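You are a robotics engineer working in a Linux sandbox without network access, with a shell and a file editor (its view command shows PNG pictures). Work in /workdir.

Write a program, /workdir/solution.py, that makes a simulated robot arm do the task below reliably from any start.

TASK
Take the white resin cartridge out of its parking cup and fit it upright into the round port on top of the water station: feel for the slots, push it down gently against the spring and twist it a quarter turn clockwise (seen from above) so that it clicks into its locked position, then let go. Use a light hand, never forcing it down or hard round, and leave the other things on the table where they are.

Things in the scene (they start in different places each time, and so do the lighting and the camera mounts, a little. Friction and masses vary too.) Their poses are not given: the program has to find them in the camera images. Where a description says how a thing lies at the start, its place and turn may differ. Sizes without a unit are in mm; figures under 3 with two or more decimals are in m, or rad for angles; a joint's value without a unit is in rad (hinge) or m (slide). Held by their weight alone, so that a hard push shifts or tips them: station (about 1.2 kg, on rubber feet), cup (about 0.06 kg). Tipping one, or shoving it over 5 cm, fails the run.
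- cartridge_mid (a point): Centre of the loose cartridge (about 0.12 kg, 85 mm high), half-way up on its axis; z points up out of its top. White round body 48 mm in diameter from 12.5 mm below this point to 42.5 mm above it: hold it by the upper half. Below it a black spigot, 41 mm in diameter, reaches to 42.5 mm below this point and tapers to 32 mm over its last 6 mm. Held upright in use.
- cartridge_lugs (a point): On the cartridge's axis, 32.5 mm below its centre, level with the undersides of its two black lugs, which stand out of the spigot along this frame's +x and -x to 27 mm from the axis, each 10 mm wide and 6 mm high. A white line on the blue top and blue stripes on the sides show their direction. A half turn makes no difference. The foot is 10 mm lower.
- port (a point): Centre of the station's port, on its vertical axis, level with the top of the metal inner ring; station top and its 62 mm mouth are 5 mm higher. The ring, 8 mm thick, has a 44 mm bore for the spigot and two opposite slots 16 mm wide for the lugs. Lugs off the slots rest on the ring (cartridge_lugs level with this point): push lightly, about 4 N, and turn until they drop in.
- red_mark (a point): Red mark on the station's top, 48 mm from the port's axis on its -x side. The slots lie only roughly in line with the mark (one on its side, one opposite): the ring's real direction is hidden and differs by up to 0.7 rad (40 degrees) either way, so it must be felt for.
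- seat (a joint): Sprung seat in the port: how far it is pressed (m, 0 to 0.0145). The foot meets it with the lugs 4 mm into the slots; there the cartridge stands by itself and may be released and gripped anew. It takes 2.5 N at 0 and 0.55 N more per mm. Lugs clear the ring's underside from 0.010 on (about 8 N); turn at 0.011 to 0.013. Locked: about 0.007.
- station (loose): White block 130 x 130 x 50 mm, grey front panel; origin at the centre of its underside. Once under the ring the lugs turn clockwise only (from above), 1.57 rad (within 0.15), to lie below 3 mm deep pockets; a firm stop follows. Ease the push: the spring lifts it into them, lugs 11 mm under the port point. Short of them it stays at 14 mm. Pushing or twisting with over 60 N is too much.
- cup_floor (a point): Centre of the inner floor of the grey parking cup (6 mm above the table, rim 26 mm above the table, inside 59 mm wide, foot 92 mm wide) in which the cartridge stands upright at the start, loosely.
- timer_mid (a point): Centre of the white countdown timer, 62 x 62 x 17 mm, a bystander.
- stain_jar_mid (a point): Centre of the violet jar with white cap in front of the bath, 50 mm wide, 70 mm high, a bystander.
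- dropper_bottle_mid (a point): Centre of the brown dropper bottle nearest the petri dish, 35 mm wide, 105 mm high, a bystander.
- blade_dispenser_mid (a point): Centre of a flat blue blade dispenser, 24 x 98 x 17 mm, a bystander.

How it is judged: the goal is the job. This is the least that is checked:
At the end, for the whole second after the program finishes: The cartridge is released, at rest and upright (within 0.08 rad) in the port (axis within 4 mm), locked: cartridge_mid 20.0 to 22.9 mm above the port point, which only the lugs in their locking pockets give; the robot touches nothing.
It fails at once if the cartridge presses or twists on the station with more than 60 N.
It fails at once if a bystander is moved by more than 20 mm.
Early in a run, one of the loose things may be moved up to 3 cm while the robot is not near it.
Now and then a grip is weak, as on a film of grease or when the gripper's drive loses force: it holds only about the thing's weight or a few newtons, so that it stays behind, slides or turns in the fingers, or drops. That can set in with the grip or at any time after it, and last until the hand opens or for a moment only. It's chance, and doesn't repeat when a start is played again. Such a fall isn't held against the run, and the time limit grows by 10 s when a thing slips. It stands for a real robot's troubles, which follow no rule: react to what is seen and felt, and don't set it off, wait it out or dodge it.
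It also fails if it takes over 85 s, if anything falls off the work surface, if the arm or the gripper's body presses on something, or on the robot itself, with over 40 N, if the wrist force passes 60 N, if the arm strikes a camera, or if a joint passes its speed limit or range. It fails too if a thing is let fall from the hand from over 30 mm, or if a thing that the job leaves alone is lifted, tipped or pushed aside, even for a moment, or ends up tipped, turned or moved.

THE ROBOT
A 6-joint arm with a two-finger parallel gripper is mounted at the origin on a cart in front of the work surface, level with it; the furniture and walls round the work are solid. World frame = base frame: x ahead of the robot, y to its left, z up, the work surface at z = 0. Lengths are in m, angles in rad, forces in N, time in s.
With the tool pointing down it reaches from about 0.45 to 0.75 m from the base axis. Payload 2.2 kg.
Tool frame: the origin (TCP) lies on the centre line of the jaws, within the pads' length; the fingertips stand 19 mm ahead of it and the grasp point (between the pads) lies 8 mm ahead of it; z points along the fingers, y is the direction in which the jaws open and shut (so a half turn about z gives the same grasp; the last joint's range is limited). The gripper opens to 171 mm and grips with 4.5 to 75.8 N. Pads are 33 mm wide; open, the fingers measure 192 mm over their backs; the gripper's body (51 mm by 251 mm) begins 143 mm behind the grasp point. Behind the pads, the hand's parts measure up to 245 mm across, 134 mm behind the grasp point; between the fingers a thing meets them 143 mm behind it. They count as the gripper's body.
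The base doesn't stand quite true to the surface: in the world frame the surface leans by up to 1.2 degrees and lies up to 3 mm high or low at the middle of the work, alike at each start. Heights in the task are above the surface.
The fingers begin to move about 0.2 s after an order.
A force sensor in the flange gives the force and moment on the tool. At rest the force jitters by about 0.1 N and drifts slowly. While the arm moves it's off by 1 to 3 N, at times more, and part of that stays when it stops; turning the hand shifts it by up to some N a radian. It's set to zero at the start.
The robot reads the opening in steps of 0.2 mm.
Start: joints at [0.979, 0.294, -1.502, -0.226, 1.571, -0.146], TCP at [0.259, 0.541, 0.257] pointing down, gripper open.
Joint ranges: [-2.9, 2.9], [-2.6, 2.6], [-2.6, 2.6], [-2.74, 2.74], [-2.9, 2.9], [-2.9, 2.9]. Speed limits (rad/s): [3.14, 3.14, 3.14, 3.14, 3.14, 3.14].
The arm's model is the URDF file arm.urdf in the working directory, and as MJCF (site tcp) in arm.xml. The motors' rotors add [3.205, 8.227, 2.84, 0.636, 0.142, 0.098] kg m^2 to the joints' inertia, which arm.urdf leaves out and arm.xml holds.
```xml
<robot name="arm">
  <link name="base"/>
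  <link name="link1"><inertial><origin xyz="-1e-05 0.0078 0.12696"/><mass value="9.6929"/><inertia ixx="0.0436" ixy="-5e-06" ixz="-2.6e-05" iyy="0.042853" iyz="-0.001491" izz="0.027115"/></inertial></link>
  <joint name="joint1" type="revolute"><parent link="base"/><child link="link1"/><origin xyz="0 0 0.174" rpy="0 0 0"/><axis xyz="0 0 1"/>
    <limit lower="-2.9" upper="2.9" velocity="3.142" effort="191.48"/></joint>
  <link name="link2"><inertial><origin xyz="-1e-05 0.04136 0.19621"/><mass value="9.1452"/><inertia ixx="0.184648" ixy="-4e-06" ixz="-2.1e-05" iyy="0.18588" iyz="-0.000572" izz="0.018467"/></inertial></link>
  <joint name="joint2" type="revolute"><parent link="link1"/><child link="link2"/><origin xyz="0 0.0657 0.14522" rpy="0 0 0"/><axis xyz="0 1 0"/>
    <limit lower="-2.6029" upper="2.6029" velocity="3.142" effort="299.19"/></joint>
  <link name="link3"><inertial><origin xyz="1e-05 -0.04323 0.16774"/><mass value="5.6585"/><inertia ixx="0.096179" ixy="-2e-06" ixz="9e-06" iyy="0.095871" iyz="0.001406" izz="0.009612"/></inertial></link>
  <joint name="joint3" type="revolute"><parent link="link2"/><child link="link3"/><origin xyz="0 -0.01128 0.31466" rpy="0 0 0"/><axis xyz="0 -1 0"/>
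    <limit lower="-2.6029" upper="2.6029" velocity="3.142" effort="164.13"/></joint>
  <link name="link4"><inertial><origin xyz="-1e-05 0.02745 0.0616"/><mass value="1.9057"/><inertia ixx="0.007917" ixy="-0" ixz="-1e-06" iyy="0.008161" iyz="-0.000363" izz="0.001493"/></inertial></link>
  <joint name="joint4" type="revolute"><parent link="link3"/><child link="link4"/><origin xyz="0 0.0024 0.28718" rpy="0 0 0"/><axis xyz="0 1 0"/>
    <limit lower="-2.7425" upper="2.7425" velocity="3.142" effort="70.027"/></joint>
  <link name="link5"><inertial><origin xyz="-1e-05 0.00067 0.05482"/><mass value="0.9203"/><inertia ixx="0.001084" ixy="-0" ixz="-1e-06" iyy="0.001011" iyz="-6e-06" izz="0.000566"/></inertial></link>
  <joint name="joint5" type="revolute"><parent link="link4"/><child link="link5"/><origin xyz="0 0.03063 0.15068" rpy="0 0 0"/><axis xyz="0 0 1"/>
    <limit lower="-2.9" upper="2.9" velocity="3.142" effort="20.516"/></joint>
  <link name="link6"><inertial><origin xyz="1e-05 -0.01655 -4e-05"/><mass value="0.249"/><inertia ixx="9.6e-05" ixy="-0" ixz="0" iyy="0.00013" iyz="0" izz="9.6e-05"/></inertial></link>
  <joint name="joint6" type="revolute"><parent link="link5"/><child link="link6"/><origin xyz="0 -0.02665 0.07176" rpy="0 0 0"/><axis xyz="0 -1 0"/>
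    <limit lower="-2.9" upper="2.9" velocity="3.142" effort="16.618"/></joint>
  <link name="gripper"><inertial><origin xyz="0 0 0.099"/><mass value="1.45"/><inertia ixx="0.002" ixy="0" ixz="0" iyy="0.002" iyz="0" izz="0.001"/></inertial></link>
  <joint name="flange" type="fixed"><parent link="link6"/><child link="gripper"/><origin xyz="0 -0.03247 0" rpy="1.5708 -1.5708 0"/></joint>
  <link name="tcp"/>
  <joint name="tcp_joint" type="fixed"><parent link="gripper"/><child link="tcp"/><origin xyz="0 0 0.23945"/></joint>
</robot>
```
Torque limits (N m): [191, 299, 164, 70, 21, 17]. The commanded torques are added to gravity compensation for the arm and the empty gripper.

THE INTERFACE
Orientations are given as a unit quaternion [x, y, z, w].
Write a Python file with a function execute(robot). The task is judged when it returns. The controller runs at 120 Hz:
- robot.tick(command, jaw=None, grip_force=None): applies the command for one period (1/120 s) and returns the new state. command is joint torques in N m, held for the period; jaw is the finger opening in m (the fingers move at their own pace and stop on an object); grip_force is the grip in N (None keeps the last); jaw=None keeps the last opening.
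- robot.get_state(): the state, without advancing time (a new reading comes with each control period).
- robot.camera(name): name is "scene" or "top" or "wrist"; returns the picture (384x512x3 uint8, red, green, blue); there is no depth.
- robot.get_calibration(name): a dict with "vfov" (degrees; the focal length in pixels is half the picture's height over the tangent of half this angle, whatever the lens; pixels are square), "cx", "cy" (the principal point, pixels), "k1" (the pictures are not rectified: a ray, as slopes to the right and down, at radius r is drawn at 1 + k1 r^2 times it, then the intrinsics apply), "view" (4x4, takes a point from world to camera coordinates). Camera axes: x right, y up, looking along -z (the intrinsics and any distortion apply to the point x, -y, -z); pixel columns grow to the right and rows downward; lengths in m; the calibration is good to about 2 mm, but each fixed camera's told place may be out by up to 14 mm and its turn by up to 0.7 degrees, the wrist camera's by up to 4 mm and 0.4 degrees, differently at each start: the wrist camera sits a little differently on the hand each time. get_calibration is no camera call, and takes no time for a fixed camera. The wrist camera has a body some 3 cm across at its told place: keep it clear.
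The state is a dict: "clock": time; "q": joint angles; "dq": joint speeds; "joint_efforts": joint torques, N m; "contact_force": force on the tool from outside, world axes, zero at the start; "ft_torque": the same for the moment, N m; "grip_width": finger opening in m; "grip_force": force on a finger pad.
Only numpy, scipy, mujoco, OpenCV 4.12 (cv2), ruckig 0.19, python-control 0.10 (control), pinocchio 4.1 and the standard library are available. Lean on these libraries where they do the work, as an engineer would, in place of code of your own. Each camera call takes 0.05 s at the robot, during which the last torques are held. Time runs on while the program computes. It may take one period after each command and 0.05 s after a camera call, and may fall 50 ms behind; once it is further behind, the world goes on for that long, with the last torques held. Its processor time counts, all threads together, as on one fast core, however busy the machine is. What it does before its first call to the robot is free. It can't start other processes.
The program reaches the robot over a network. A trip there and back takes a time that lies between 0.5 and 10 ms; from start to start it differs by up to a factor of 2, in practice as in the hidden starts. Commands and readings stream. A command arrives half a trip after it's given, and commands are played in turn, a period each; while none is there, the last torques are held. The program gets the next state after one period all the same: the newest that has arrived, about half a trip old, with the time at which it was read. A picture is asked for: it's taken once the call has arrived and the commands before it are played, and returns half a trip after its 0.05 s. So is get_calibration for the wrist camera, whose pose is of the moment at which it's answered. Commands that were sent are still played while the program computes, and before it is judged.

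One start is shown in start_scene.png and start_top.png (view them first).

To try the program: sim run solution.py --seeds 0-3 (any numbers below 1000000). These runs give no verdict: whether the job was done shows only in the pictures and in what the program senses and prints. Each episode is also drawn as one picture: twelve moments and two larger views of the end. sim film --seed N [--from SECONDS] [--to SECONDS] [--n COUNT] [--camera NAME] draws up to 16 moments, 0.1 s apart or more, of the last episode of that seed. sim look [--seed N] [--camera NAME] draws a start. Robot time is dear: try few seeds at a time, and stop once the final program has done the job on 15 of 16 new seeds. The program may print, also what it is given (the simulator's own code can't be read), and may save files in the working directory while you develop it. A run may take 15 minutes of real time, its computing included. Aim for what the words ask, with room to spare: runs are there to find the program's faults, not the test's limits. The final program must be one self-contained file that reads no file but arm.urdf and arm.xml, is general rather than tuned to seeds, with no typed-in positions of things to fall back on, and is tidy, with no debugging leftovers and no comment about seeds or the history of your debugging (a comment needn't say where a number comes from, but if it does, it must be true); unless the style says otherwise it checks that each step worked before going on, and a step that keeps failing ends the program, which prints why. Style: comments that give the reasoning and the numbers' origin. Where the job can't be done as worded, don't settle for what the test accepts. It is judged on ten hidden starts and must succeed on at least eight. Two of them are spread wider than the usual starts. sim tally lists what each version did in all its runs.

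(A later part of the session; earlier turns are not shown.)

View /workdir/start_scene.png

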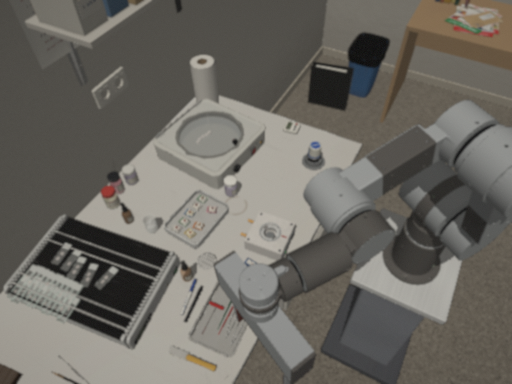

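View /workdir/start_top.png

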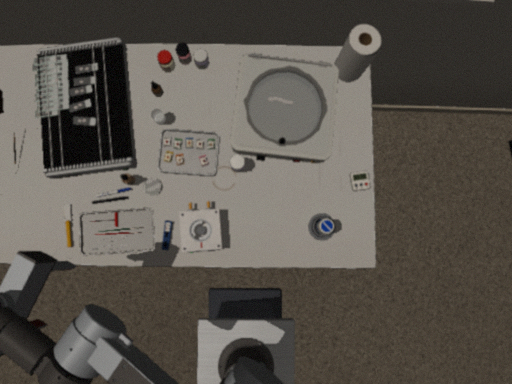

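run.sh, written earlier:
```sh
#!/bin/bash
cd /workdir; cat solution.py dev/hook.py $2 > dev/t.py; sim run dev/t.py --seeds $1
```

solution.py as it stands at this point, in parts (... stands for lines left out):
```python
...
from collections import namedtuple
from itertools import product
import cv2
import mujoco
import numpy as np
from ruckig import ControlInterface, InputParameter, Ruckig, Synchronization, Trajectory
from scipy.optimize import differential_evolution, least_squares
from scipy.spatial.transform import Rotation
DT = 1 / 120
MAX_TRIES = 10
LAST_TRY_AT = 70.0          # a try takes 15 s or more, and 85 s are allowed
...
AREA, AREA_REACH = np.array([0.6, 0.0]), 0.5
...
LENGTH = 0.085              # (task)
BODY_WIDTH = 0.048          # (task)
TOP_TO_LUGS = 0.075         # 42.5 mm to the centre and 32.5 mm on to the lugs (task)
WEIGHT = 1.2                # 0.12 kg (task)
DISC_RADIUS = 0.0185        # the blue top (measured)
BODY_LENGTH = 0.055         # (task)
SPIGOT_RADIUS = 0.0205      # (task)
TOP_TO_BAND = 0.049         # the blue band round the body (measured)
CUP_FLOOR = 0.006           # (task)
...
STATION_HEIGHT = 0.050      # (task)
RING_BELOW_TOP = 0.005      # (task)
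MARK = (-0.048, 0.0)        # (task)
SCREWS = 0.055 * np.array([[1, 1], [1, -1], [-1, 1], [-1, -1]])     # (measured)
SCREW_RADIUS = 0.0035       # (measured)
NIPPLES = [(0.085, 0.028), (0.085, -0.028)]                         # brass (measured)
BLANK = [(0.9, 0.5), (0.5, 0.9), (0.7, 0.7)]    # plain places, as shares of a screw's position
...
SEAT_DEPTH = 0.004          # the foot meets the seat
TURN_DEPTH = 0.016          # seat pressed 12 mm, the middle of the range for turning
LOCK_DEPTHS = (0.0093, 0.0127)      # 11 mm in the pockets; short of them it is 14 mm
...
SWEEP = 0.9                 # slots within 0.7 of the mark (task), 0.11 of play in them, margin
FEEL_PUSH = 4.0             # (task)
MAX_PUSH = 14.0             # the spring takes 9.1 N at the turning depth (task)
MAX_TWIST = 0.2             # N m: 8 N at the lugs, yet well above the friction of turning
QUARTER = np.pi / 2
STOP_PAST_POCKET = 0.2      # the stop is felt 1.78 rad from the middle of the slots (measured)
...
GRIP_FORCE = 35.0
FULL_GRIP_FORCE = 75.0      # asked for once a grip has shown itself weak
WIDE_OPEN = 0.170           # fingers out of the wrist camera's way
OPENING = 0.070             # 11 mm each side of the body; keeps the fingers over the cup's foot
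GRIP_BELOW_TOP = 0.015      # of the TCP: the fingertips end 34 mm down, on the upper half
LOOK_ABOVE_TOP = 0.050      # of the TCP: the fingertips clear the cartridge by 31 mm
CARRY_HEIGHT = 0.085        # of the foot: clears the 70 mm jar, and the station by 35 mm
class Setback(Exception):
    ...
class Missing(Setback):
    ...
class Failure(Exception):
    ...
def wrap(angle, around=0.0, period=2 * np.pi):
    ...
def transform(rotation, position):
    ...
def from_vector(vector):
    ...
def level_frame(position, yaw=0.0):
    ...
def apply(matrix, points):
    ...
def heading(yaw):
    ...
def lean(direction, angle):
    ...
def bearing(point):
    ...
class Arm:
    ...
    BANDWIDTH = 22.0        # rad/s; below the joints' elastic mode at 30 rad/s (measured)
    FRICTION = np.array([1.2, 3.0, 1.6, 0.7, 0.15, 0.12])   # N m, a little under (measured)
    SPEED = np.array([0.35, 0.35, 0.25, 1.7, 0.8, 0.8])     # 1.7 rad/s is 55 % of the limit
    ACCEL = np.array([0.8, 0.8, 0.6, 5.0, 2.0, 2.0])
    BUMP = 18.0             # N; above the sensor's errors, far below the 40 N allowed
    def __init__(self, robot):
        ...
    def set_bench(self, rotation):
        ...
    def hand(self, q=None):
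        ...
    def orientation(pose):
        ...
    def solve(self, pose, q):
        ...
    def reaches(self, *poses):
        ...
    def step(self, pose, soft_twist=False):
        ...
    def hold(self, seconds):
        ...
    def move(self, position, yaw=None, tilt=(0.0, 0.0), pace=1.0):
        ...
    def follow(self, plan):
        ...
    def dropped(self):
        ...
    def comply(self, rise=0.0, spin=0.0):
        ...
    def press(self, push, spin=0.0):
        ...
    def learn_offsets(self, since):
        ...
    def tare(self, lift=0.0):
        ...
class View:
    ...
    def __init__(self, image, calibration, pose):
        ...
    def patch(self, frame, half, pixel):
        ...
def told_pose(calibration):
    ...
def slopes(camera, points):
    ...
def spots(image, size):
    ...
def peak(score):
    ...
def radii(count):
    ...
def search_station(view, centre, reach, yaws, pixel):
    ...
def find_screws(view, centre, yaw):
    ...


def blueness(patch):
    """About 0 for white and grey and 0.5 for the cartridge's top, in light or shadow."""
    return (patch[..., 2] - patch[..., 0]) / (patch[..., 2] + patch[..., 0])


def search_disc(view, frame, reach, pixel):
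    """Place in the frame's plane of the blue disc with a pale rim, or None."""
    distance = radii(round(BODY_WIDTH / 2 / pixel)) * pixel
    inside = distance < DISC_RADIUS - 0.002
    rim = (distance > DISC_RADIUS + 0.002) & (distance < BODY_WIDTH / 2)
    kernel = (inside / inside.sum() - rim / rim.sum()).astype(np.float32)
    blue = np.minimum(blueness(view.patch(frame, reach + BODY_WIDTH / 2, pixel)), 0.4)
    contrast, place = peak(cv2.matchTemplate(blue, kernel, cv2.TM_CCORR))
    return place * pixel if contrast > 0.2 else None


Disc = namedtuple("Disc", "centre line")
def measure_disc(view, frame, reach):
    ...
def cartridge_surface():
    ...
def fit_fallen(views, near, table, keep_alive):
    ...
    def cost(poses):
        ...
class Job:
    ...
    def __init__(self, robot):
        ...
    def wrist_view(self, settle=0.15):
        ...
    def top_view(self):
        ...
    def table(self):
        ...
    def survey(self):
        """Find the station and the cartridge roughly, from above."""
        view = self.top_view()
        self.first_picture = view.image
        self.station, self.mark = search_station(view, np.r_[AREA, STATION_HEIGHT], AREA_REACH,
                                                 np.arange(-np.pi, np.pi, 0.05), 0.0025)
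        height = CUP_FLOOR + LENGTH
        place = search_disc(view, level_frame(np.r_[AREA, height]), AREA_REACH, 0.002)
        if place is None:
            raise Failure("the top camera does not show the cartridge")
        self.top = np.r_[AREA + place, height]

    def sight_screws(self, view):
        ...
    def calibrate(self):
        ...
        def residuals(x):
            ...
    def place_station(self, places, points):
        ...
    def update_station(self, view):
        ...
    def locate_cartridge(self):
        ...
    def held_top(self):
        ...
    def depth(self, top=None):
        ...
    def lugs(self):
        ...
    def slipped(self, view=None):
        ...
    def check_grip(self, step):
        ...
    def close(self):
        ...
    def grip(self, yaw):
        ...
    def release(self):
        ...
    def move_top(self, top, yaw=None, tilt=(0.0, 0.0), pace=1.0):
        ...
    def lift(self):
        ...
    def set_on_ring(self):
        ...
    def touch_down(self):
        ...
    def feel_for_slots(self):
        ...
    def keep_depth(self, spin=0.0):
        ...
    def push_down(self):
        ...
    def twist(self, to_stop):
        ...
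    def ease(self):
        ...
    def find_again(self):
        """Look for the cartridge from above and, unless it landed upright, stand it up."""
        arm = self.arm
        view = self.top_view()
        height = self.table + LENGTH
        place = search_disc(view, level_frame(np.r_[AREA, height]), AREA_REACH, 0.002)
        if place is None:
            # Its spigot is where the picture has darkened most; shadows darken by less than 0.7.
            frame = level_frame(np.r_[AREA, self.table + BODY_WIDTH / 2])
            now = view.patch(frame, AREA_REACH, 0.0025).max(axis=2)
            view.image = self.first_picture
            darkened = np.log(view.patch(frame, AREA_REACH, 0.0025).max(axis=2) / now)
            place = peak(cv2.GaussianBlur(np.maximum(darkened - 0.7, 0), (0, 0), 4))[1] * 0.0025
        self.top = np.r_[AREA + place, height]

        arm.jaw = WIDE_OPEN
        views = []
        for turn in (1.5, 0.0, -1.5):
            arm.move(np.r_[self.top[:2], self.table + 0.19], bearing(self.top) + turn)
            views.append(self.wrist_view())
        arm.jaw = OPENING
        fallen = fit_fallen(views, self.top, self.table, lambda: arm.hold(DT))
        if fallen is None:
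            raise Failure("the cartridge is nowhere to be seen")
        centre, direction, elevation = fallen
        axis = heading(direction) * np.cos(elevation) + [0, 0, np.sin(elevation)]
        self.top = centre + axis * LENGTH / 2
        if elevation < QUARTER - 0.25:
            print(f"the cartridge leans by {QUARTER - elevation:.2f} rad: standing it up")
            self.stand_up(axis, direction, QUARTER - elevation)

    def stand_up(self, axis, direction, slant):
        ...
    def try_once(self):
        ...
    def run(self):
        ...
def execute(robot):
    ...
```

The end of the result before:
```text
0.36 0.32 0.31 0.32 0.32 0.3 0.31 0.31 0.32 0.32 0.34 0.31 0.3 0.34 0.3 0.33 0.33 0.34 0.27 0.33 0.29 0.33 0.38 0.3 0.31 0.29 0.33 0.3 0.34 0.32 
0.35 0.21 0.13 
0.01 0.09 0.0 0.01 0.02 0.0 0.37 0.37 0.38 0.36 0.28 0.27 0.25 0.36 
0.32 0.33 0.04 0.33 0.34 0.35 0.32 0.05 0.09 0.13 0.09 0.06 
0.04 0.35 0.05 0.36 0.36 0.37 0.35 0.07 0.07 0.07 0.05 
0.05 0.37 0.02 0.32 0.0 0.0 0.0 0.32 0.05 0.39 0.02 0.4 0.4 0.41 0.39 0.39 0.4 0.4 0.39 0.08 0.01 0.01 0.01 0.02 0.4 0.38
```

```bash
cd /workdir; python3 - <<'E'
s=open('solution.py').read()
def rep(a,b):
    global s
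    assert a in s,a
    s=s.replace(a,b)
rep('''def search_disc(view, frame, reach, pixel):
    """Place in the frame's plane of the blue disc with a pale rim, or None."""''','''def search_disc(view, frame, reach, pixel, least=0.17):
    """Place in the frame's plane of the blue disc with a pale rim, or None.

    Its contrast is 0.27 or more from the top camera; the blade dispenser's is up to 0.21 (measured).
    """''')
rep("if contrast > 0.2 else","if contrast > least else")
rep('''0.002)
        if place is None:
            # Its''','''0.002, least=0.25)
        if place is None:
            # Its''')
rep("0.0025).max(axis=2)","0.0025)[..., 1]")
open('solution.py','w').write(s)
E
dev/run.sh 11-14 dev/inj_drop.py
```

```text
seed 11: ran (57.8 s, 0.17 s of it while the program computed)
  peaks (forces smoothed over 0.04 s; joint_speed as a share of its limit): {'wrist_N': 7.93, 'joint_speed': 0.57}
  printed:
        0.0 survey st [0.48   0.0675 0.05  ] mark -0.392 top [ 0.468 -0.2    0.091] lean [0. 0.] mount [ 0.0836 -0.0075 -0.2193]
    the views of the station disagree
        0.1 calibrate st [0.4824 0.0969 0.05  ] mark -0.377 top [ 0.468 -0.2    0.091] lean [0. 0.] mount [ 0.0836 -0.0075 -0.2193]
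        5.8 calibrate st [0.4854 0.0947 0.0476] mark -0.378 top [ 0.468 -0.2    0.091] lean [-0.0016 -0.011 ] mount [ 0.0857 -0.0082 -0.2193]
       10.2 locate_cartridge top [ 0.4842 -0.1988  0.0886] h 91.0 off [  -1.1691 -293.5267] line -0.04
       13.5 grip depth 29.04 lug-mark 0.330 off [  -0.9213 -293.6187] w [ 0.18 -0.36  0.99 -0.07 -0.12 -0.01]
    setback at 20.7 s: the cartridge fell from the fingers
       22.0 locate_cartridge top [ 0.4863 -0.1254  0.0824] h 84.8 off [   0.8811 -220.0885] line 0.96
       23.9 grip depth 35.24 lug-mark 1.225 off [   1.0582 -220.2052] w [ 0.1  -0.15  1.17 -0.03 -0.02  0.01]
    the cartridge slid -12.2 mm and turned -0.00 rad in the fingers
    setback at 28.9 s: the grip slipped while lifting
       28.9 ease depth 35.25 lug-mark 1.223 off [   1.0746 -220.0901] w [-0.21 -0.02  0.99 -0.04  0.02 -0.  ]
       30.3 locate_cartridge top [ 0.4865 -0.1254  0.0824] h 84.8 off [   1.11   -220.1339] line 0.85
       32.2 grip depth 35.19 lug-mark 1.220 off [   1.0692 -219.9776] w [ 0.32 -0.04  0.95 -0.02 -0.09  0.  ]
       37.8 set_on_ring depth -0.10 lug-mark 0.900 off [0.5267 0.048 ] w [-0.96 -0.02  4.24 -0.02  0.34 -0.01]
       44.3 feel_for_slots depth 5.09 lug-mark 0.308 off [0.2047 0.0717] w [-0.27  0.01  2.61  0.02  0.05  0.01]
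       47.5 push_down depth 15.73 lug-mark 0.308 off [0.2337 0.0836] w [-1.15  0.36  8.46  0.06  0.42  0.  ]
       48.5 twist depth 16.00 lug-mark -1.296 off [-0.3687  0.4415] w [-0.04  0.4   8.08  0.02 -0.03  0.04]
       52.0 ease depth 10.94 lug-mark -1.296 off [-0.4792  0.4844] w [ 1.68  0.3   1.44  0.07 -0.54  0.02]
       54.3 locate_cartridge top [0.485  0.0951 0.1068] h 109.1 off [-0.4066  0.3965] line 1.47
    locked: turned 1.60 rad, lugs 10.9 mm deep
    log 29897 maxF 9.0 maxTz 0.05 discs 
      WEAK 20.17-20.68 min 0.0 last 0.0 in set_on_ring
      WEAK 27.77-29.06 min 2.9 last 2.9 in lift
seed 12: ran (68.87 s, 0.18 s of it while the program computed)
  peaks (forces smoothed over 0.04 s; joint_speed as a share of its limit): {'wrist_N': 7.74, 'joint_speed': 0.55}
  printed:
        0.0 survey st [ 0.5525 -0.1     0.05  ] mark -0.292 top [0.578 0.05  0.091] lean [0. 0.] mount [ 0.0836 -0.0075 -0.2193]
        0.1 calibrate st [ 0.5372 -0.0978  0.0535] mark -0.258 top [0.578 0.05  0.091] lean [ 0.001  -0.0119] mount [ 0.0826 -0.0076 -0.2193]
        6.4 locate_cartridge top [0.5779 0.0415 0.0932] h 89.7 off [ 40.6405 139.3116] line -0.02
        9.2 grip depth 30.34 lug-mark 0.235 off [ 40.9103 139.2594] w [ 0.37 -0.    1.29 -0.03 -0.09  0.  ]
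    setback at 16.0 s: the cartridge is no longer in the fingers
    setback at 17.6 s: the cartridge does not stand where it was expected
      fit (array([ 0.5372, -0.0779,  0.0705]), np.float64(1.4825085428925195), np.float64(0.3387664754753658)) table 0.003499508936791816 near [ 0.5325 -0.105   0.0885]
    the cartridge leans by 1.23 rad: standing it up
       29.1 stand_up top [ 0.5407 -0.038   0.0811] depth 0.8 off [ 0.461  -0.0197] w [-0.4 -0.1  4.2  0.7  0.1  0.1]
       17.6 find_again top [ 0.5407 -0.038   0.0811] depth 0.8 off [ 0.461  -0.0197] w [-0.4 -0.1  4.2  0.7  0.1  0.1]
       43.5 ease depth 0.63 lug-mark 0.870 off [0.1965 0.0316] w [ 0.44 -0.05  1.28  0.23 -0.09 -0.05]
       45.3 locate_cartridge top [ 0.5368 -0.0974  0.1235] h 120.0 off [-0.3616  0.4365] line 0.46
       48.6 grip depth 0.04 lug-mark 0.718 off [0.0205 0.3481] w [ 0.16 -0.08  1.4  -0.05 -0.11  0.01]
       52.3 feel_for_slots depth 5.14 lug-mark -0.479 off [-0.1313  0.0834] w [ 0.23  0.17  2.52 -0.03 -0.05  0.  ]
       58.5 push_down depth 15.74 lug-mark -0.479 off [-0.0324  0.0648] w [-0.21  0.07  8.47  0.    0.13 -0.02]
       59.6 twist depth 15.95 lug-mark -2.083 off [-0.5214  0.6848] w [0.08 0.38 8.59 0.03 0.07 0.02]
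       63.0 ease depth 10.89 lug-mark -2.083 off [-0.7554  0.7826] w [ 1.57 -0.32  1.07 -0.2  -0.49 -0.01]
       65.4 locate_cartridge top [ 0.5364 -0.0967  0.1117] h 108.2 off [-0.7963  1.0254] line 0.80
    locked: turned 1.60 rad, lugs 11.8 mm deep
    log 34ff5 maxF 9.3 maxTz 0.1 discs 
      WEAK 15.43-15.91 min 0.0 last 0.0 in set_on_ring
seed 13: ran (69.8 s, 0.17 s of it while the program computed)
  peaks (forces smoothed over 0.04 s; joint_speed as a share of its limit): {'wrist_N': 8.36, 'joint_speed': 0.55}
  printed:
        0.0 survey st [0.49   0.1575 0.05  ] mark -0.142 top [ 0.608 -0.032  0.091] lean [0. 0.] mount [ 0.0836 -0.0075 -0.2193]
        0.1 calibrate st [0.4724 0.1194 0.0531] mark -0.192 top [ 0.608 -0.032  0.091] lean [ 0.0036 -0.0187] mount [ 0.0843 -0.0083 -0.2194]
        5.7 locate_cartridge top [ 0.5957 -0.0392  0.0951] h 92.0 off [ 123.3754 -158.6053] line -0.93
        8.5 grip depth 28.03 lug-mark -0.735 off [ 123.7349 -158.9183] w [ 0.24  0.1   1.53  0.01 -0.01  0.  ]
    setback at 14.7 s: the cartridge fell from the fingers
    setback at 16.4 s: the cartridge does not stand where it was expected
      fit (array([ 0.5643, -0.1846,  0.0279]), np.float64(1.8433076743256147), np.float64(0.005626442396312048)) table 0.0031424090362756063 near [ 0.585  -0.21    0.0881]
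    the cartridge leans by 1.57 rad: standing it up
       27.4 stand_up top [ 0.5529 -0.1437  0.025 ] depth -1.7 off [0.5855 0.2837] w [-0.7 -0.9  4.2  0.8  0.3  0.2]
       16.4 find_again top [ 0.5529 -0.1437  0.025 ] depth -1.7 off [0.5855 0.2837] w [-0.7 -0.9  4.2  0.8  0.3  0.2]
       43.3 ease depth -1.81 lug-mark 0.871 off [0.4567 0.2554] w [ 0.35  0.26  1.12  0.34 -0.01 -0.07]
       45.1 locate_cartridge top [0.4722 0.121  0.1225] h 119.4 off [-0.3445  1.4843] line 0.84
       48.6 grip depth 0.63 lug-mark 1.036 off [0.1416 1.2626] w [ 0.32  0.03  1.39 -0.01 -0.12  0.  ]
       52.2 feel_for_slots depth 5.01 lug-mark -0.539 off [-0.4113  0.9979] w [-0.22 -0.47  3.26 -0.21 -0.02  0.01]
       59.0 push_down depth 15.72 lug-mark -0.539 off [-0.3977  0.9396] w [-1.22 -0.87  9.17 -0.38  0.33  0.  ]
       60.1 twist depth 16.02 lug-mark -2.143 off [-0.9206  1.3462] w [ 0.02 -0.93  8.95 -0.33 -0.18  0.05]
       63.5 ease depth 10.91 lug-mark -2.143 off [-0.9616  1.3236] w [ 1.86 -0.23  1.28 -0.21 -0.74  0.04]
       65.7 locate_cartridge top [0.4715 0.1212 0.1117] h 108.5 off [-1.0107  1.5004] line 0.80
    locked: turned 1.60 rad, lugs 11.5 mm deep
    log bbb42 maxF 10.0 maxTz 0.21 discs 
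      WEAK 14.15-14.67 min 0.0 last 0.0 in set_on_ring
seed 14: ran (31.93 s, 0.2 s of it while the program computed)
  peaks (forces smoothed over 0.04 s; joint_speed as a share of its limit): {'wrist_N': 6.07, 'joint_speed': 0.56}
  printed:
        0.0 survey st [ 0.415  -0.2825  0.05  ] mark 0.358 top [0.522 0.088 0.091] lean [0. 0.] mount [ 0.0836 -0.0075 -0.2193]
        0.1 calibrate st [ 0.4349 -0.2988  0.0507] mark 0.286 top [0.522 0.088 0.091] lean [ 0.0003 -0.0095] mount [ 0.0852 -0.0085 -0.2193]
        6.9 locate_cartridge top [0.5234 0.076  0.0915] h 90.8 off [ 88.4409 374.8092] line 0.49
       10.4 grip depth 29.22 lug-mark 0.207 off [ 88.5236 374.5438] w [ 0.28  0.03  1.27 -0.01 -0.15  0.  ]
    setback at 16.9 s: the cartridge fell from the fingers
    setback at 18.6 s: the cartridge does not stand where it was expected
      fit None table 0.0007012135995029117 near [ 0.4725 -0.135   0.0857]
    giving up: the cartridge is nowhere to be seen
    log 01a39 maxF 2.6 maxTz 0.04 discs 
      WEAK 16.35-16.88 min 0.0 last 0.0 in set_on_ring
seed 11 drawn, picture: /workdir/pics/film_20_11.png
seed 12 drawn, picture: /workdir/pics/film_20_12.png
seed 13 drawn, picture: /workdir/pics/film_20_13.png
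seed 14 drawn, picture: /workdir/pics/film_20_14.png
4 run
```

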